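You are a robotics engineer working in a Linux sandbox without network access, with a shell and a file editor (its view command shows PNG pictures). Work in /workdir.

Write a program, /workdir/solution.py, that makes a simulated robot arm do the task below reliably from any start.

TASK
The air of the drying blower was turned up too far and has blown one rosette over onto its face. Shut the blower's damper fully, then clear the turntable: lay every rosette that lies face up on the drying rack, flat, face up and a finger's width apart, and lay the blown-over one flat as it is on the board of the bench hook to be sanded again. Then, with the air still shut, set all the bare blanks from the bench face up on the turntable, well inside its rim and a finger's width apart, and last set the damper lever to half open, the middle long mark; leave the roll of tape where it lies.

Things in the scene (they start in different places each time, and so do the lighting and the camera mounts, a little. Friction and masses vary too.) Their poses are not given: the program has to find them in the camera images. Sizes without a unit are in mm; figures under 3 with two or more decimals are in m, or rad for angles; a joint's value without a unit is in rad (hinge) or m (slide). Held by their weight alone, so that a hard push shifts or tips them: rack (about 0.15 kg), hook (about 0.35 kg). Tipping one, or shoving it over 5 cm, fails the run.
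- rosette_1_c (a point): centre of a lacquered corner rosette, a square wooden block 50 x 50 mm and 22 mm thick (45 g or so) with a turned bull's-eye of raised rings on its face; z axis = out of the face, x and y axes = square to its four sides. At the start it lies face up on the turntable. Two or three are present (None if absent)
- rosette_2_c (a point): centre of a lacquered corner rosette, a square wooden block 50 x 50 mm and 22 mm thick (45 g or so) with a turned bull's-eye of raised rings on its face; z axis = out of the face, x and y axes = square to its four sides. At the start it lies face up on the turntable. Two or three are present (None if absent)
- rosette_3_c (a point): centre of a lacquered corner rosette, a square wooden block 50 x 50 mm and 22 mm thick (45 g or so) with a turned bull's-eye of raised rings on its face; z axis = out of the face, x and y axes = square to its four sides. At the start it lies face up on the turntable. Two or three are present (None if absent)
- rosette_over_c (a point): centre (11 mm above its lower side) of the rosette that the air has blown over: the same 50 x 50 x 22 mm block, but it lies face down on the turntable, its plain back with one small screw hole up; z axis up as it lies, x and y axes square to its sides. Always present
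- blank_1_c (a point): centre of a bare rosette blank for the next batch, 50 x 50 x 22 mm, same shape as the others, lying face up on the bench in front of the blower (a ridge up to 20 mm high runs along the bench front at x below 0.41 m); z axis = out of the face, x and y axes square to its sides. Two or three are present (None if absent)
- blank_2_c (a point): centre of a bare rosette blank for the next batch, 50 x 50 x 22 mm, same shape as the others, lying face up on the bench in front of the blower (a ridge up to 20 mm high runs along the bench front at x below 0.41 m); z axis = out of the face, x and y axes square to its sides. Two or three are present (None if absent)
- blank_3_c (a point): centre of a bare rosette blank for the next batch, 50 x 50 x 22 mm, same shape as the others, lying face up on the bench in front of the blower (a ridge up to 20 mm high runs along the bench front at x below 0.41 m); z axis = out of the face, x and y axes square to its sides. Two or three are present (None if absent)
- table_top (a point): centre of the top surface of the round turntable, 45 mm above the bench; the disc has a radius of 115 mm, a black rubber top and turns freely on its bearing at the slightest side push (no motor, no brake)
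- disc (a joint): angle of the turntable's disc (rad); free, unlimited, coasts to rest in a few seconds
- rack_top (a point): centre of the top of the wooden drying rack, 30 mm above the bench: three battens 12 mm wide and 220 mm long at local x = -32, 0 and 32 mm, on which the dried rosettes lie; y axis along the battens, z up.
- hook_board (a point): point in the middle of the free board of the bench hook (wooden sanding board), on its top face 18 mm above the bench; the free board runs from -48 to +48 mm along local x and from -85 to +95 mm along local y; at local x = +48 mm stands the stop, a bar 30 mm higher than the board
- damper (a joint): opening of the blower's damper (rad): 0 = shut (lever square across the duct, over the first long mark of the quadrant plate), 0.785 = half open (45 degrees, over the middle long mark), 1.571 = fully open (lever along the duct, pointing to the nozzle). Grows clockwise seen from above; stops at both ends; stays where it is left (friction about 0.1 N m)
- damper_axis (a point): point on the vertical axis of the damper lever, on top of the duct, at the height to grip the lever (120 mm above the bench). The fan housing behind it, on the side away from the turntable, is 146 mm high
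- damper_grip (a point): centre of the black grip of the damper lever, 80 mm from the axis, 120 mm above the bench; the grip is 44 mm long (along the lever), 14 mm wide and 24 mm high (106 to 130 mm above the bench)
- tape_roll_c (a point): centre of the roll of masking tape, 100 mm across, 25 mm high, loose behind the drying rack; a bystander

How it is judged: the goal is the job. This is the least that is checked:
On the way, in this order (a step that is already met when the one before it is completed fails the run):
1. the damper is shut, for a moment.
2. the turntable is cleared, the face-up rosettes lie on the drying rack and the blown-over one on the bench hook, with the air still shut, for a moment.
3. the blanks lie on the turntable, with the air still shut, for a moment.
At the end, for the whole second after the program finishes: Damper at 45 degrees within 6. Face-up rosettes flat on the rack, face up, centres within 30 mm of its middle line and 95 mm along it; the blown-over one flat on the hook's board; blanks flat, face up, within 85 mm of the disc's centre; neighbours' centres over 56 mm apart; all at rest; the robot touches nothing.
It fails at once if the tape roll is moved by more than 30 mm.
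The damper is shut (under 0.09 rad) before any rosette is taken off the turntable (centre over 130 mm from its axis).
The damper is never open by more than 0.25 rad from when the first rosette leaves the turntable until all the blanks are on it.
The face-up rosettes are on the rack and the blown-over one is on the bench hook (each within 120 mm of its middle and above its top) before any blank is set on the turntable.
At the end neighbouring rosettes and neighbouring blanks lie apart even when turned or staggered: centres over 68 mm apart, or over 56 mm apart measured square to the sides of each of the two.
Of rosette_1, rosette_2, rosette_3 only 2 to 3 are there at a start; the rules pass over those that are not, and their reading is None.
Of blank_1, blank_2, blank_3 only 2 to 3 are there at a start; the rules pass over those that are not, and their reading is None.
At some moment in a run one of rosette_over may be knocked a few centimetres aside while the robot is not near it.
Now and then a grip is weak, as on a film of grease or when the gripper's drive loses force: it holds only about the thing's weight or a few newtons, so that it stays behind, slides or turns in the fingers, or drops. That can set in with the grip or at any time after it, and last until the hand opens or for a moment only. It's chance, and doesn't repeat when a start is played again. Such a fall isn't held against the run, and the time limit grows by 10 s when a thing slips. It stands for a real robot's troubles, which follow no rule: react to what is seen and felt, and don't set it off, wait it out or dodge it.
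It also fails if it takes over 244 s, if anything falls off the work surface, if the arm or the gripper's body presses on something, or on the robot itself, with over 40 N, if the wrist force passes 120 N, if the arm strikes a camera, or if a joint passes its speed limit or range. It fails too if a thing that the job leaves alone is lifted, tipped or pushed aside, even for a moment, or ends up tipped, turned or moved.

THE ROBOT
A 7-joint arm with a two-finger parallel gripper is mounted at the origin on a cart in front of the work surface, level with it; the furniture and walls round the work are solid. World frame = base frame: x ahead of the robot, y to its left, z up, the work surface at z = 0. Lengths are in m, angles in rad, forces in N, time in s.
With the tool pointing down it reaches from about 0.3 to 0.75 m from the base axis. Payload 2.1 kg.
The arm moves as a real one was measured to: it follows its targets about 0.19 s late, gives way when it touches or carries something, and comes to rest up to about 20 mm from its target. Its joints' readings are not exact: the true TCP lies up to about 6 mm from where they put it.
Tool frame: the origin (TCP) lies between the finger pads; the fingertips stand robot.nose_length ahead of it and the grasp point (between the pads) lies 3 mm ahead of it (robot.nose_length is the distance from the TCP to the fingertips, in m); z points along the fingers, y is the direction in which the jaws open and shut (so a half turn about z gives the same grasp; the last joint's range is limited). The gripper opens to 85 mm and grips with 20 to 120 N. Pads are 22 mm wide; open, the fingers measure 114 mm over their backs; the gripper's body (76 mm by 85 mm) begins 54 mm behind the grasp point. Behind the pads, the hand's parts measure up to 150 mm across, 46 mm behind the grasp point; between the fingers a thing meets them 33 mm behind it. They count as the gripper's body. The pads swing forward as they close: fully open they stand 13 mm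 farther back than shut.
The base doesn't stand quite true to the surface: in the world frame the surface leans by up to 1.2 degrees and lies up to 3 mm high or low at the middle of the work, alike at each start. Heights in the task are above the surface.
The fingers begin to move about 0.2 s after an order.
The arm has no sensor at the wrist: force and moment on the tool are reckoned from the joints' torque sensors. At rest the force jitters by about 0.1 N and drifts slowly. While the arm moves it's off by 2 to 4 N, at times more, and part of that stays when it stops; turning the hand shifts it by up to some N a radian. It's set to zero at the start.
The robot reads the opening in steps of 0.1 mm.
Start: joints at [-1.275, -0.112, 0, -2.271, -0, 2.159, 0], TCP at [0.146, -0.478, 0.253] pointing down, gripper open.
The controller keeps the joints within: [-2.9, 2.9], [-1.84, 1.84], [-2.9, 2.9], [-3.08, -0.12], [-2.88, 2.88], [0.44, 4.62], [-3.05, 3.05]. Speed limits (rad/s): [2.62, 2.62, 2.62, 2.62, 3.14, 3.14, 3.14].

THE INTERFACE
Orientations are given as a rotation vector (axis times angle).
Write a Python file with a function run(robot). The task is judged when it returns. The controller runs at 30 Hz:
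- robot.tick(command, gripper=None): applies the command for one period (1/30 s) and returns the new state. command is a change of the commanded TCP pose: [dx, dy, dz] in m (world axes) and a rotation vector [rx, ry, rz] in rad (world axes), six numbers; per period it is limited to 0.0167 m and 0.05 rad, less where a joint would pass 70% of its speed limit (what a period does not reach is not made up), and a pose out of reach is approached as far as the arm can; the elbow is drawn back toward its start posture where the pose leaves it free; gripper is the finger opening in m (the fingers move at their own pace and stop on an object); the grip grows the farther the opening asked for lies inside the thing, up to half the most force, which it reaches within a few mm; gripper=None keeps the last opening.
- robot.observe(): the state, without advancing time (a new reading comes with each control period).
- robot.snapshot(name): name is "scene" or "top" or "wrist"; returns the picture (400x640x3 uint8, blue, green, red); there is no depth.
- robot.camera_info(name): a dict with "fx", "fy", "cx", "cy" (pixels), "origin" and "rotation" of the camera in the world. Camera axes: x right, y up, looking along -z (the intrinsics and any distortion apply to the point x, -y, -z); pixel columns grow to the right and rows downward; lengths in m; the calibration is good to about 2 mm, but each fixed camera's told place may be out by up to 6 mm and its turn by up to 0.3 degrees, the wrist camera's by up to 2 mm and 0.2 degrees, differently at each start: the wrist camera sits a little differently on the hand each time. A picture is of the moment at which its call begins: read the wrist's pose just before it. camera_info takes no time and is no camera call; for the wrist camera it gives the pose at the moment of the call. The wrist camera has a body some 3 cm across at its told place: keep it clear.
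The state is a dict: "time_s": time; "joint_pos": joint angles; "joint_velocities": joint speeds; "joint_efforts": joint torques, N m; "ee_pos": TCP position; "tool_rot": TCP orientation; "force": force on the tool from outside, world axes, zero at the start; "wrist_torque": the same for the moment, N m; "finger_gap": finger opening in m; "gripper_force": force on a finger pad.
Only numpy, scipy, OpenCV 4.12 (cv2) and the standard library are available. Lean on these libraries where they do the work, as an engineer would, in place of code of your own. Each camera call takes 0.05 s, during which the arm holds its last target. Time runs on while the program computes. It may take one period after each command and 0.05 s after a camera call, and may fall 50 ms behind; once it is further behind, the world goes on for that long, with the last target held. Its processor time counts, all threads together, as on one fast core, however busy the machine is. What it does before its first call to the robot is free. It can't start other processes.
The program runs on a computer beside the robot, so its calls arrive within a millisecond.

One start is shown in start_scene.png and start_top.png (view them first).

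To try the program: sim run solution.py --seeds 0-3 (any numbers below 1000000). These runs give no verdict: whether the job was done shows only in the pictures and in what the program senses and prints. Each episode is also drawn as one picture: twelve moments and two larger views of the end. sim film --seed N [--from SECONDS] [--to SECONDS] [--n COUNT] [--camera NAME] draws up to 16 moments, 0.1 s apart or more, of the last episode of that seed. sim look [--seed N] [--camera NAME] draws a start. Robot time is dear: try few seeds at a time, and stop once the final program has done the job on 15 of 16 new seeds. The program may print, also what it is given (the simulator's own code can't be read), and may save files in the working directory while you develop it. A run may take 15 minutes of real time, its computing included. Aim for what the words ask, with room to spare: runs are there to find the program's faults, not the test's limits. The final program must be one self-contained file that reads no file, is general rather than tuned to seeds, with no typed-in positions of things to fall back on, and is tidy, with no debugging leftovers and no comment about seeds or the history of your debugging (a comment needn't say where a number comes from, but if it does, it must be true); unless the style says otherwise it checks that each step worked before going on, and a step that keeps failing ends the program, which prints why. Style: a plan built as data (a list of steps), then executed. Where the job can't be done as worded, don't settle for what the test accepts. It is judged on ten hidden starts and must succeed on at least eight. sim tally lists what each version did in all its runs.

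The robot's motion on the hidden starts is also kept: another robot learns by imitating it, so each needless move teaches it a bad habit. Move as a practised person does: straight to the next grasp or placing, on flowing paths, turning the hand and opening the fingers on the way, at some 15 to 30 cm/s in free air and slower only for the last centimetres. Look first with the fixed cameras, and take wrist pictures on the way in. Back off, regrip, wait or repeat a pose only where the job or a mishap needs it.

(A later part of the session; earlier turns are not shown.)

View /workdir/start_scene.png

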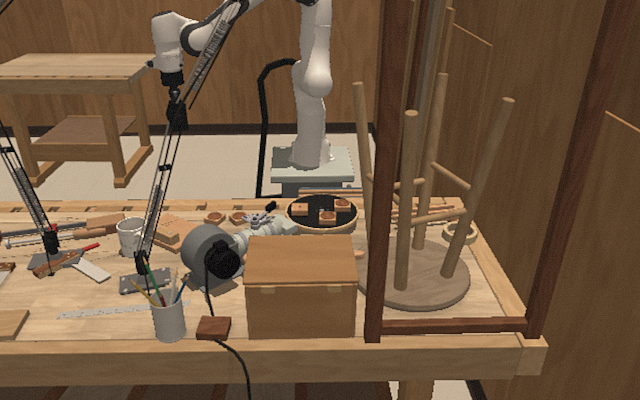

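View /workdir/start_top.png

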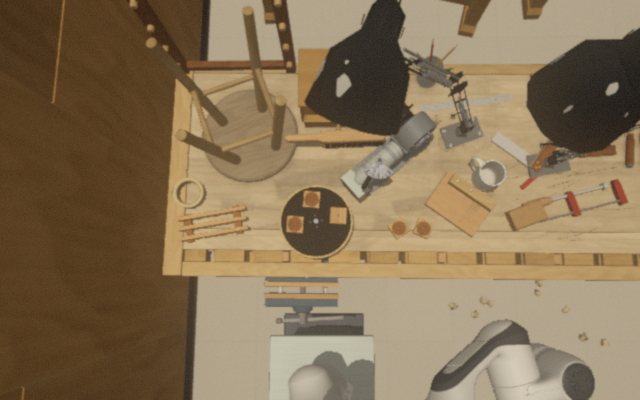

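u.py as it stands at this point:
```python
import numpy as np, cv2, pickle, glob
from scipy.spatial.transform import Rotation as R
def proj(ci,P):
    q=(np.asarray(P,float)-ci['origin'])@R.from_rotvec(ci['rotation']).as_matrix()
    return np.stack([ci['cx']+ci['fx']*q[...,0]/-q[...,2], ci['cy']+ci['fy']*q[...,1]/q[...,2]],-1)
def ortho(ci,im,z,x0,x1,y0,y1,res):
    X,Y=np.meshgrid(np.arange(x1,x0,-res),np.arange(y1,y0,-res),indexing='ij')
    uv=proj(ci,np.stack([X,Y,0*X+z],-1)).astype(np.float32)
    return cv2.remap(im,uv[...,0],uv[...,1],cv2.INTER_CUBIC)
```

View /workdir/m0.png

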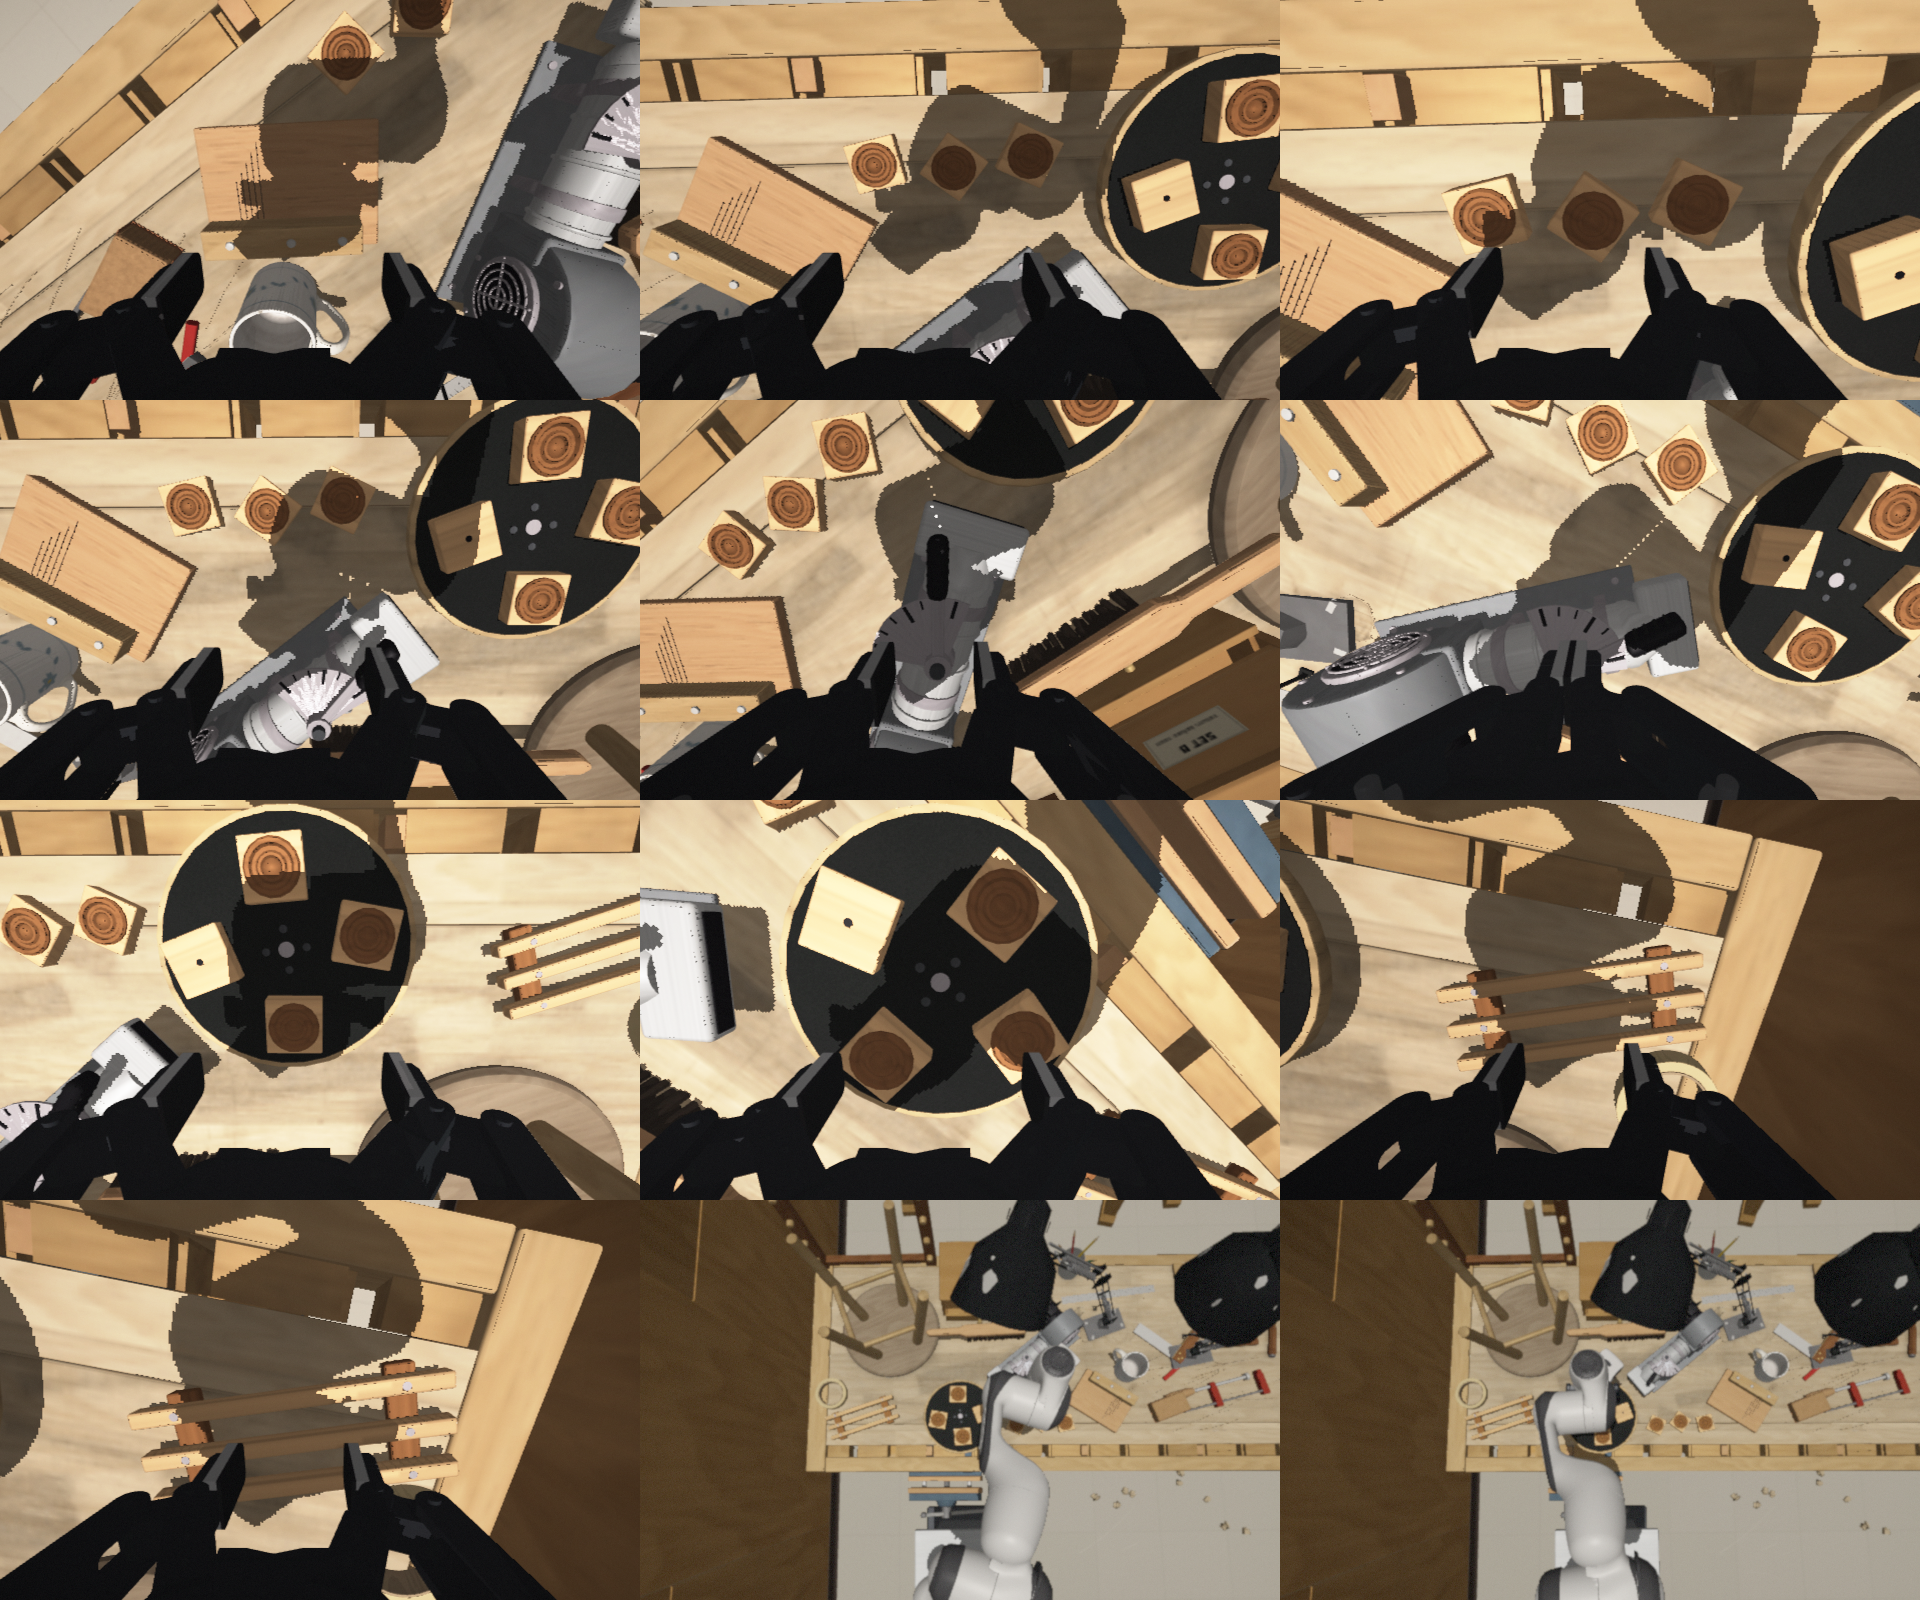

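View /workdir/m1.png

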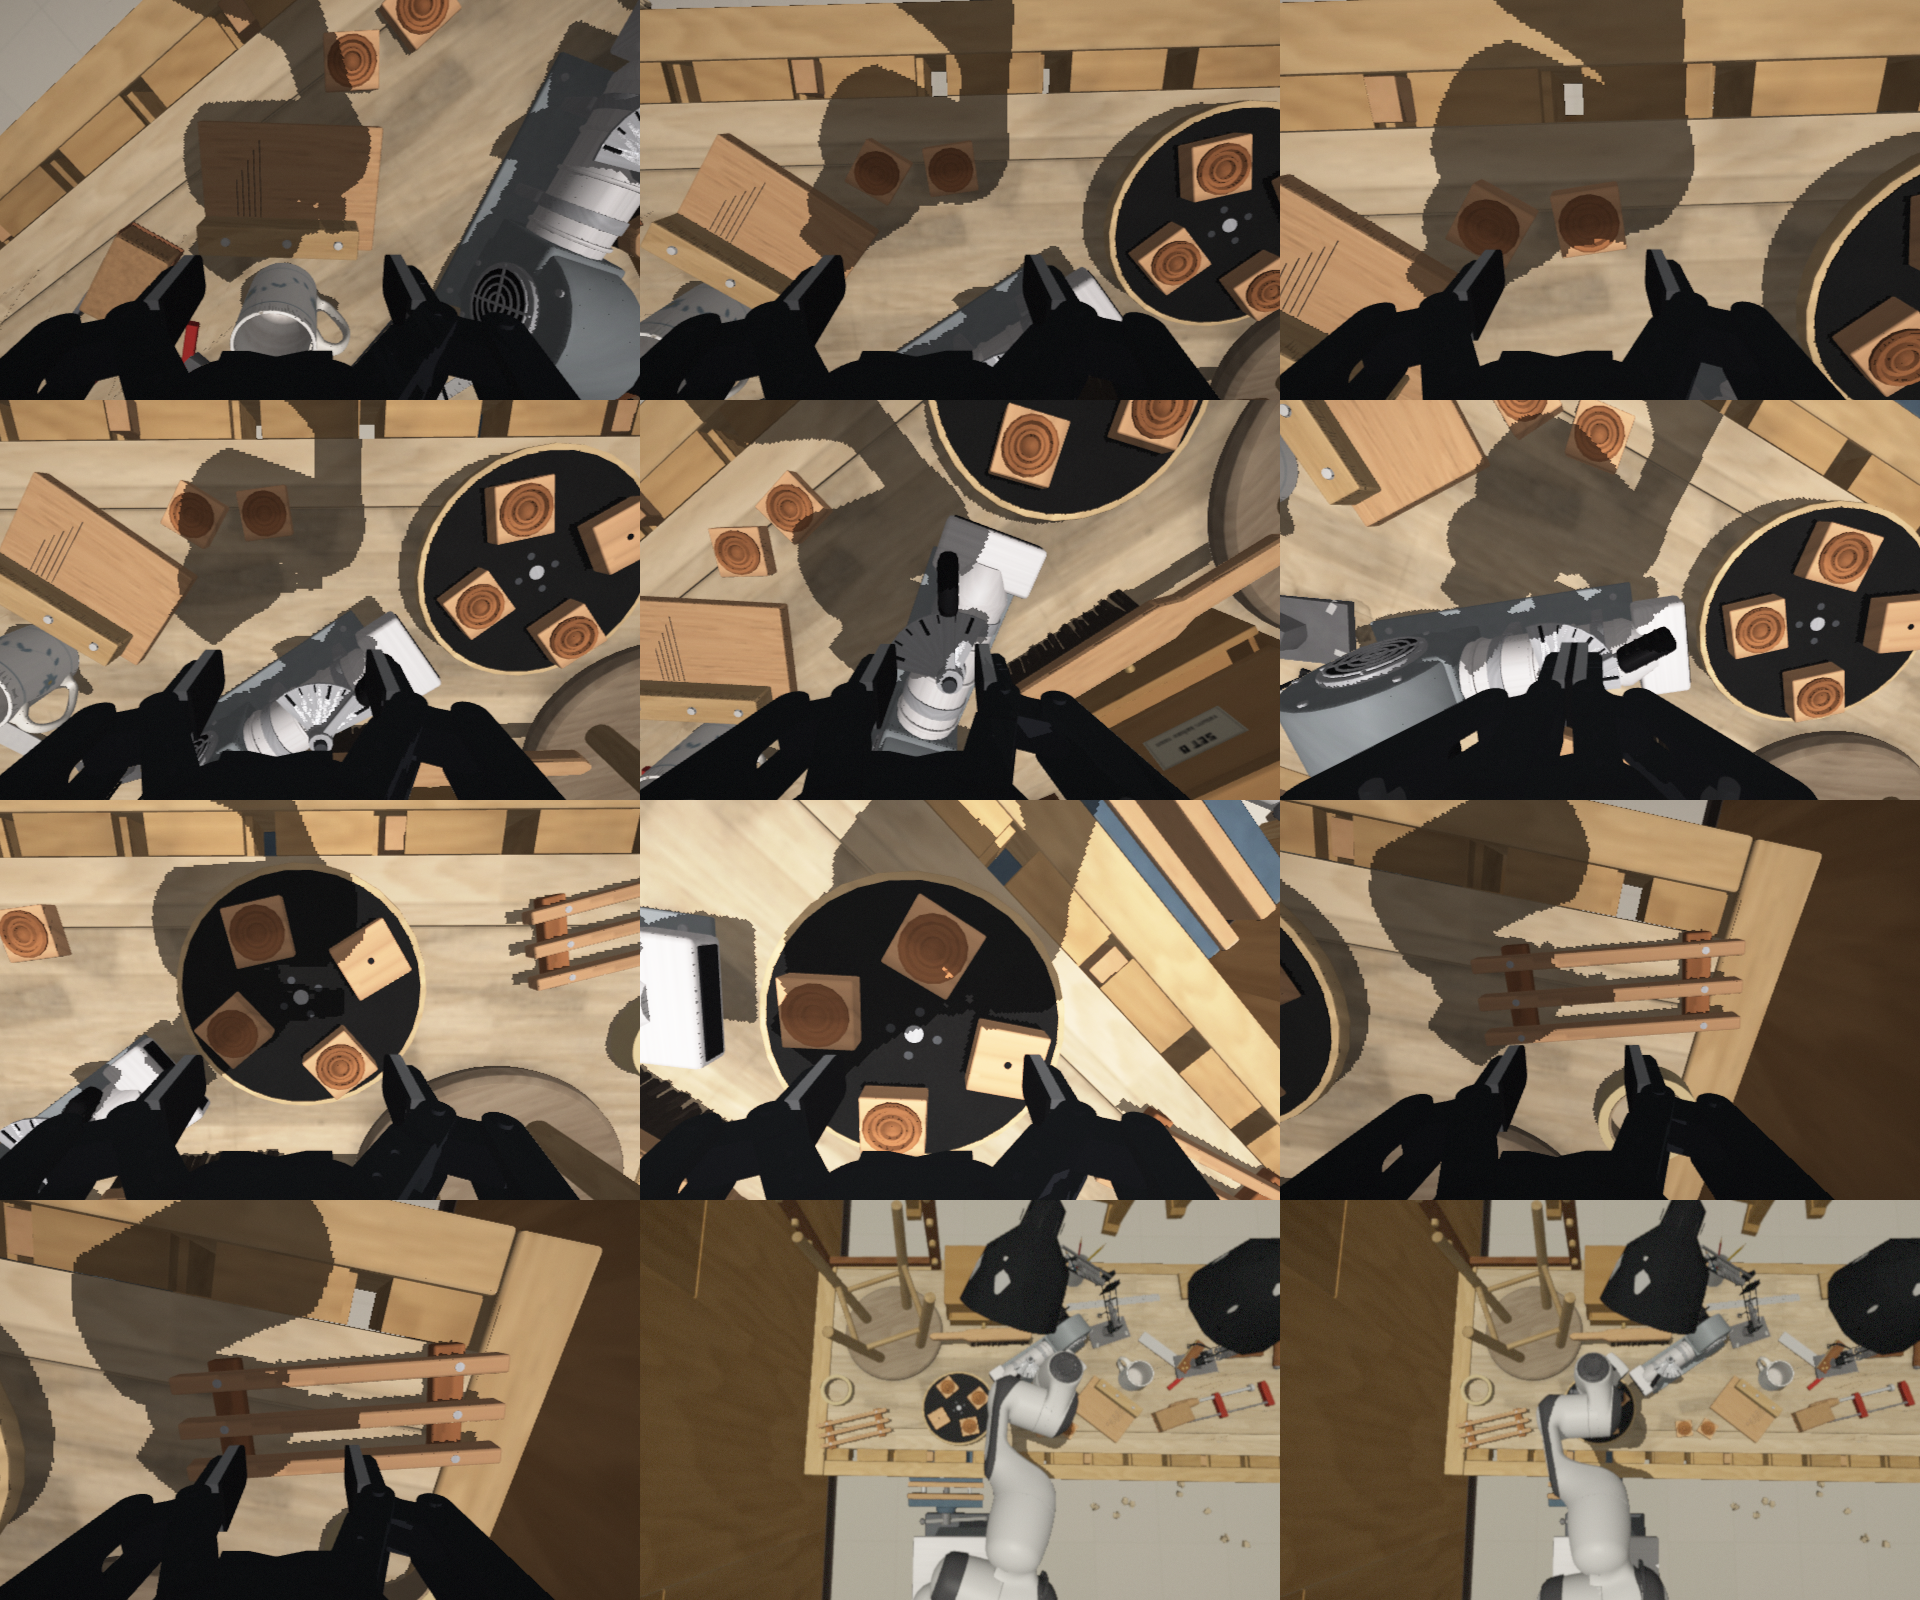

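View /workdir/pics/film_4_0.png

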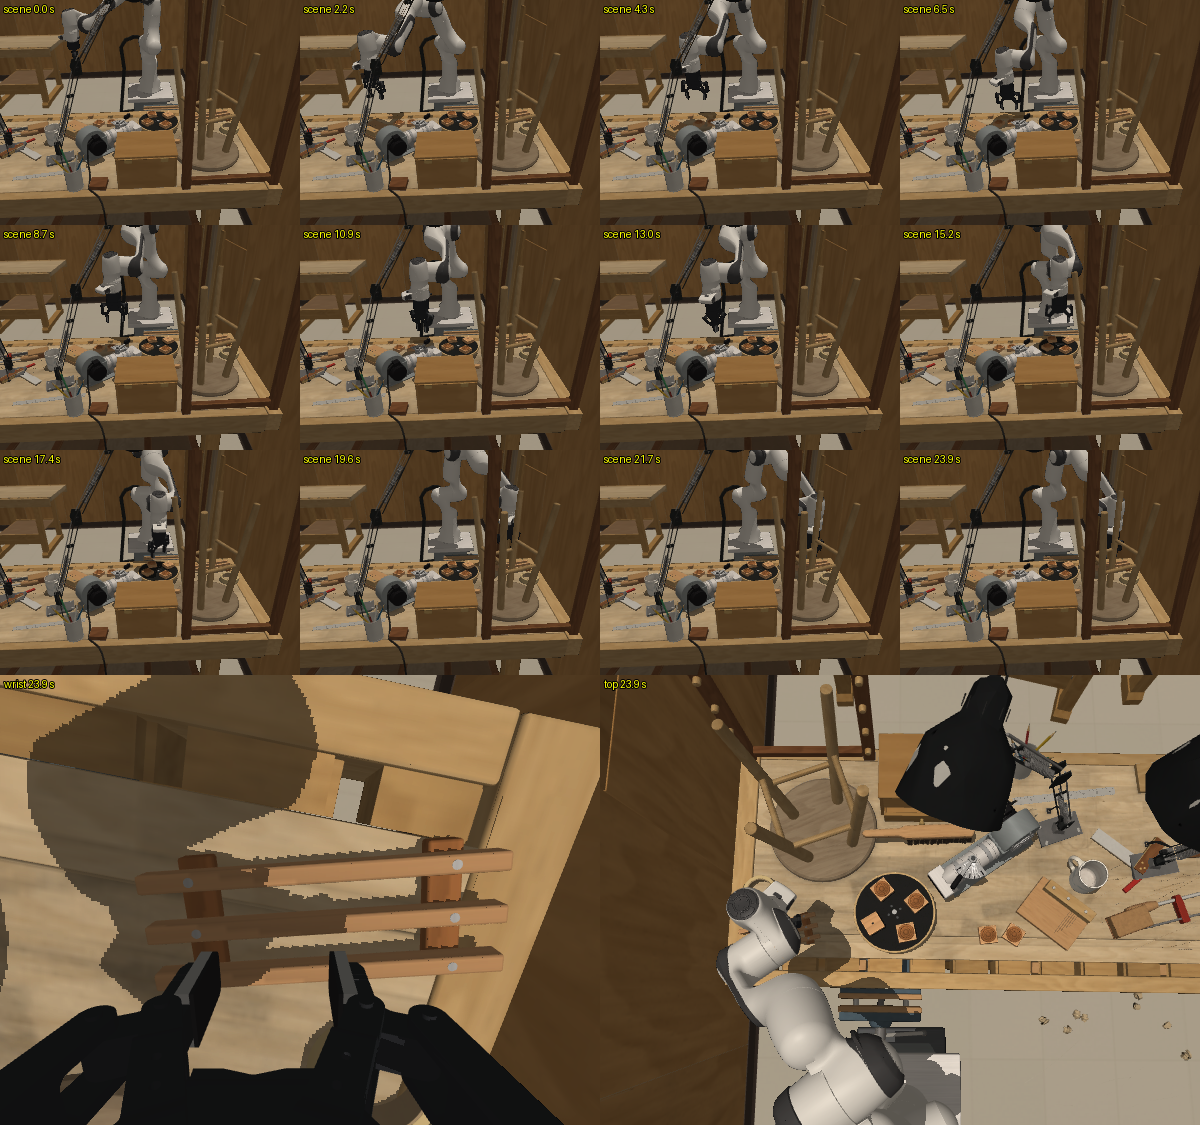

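```bash
cd /workdir; mkdir -p tops; time (for s in $(seq 0 39); do f=$(sim look --seed $s --camera top | awk '{print $2}'); mv $f tops/$(printf %02d $s).png; done)
python3 -c "
from u import *
d=pickle.load(open(sorted(glob.glob('d/start*'))[0],'rb')); ci=d['top'][0]
o=[ortho(ci,cv2.imread(f),0.03,0.35,0.8,-0.6,0.55,0.002) for f in sorted(glob.glob('tops/*'))]
for k in (0,1): cv2.imwrite(f'm{k}.png',np.vstack([np.hstack(o[i:i+3]) for i in range(k*18,k*18+18,3)]))
o=[]
for f in sorted(glob.glob('d/survey*')):
    log,sh=pickle.load(open(f,'rb'))
    w=[x[3] for x in sh if x[0]=='wrist'][2::3]
    for im in (w[1],w[6],w[0],cv2.resize(sh[0][3][120:280,160:520],(640,400),interpolation=cv2.INTER_CUBIC)):
        L=np.log(cv2.GaussianBlur(im.astype(np.float32),(0,0),1)+3)
        o.append(np.hstack([(L[...,2]-L[...,1])*400,(L[...,1]-L[...,0])*400,(L[...,2]-2*L[...,1]+L[...,0])*500+128]))
cv2.imwrite('m2.png',cv2.resize(np.vstack(o).clip(0,255).astype(np.uint8),None,fx=.65,fy=.65,interpolation=cv2.INTER_AREA))
"
```

View /workdir/m0.png

View /workdir/m1.png

View /workdir/m2.png

```text

real	2m56.444s
user	0m1.800s
sys	0m0.624s
```

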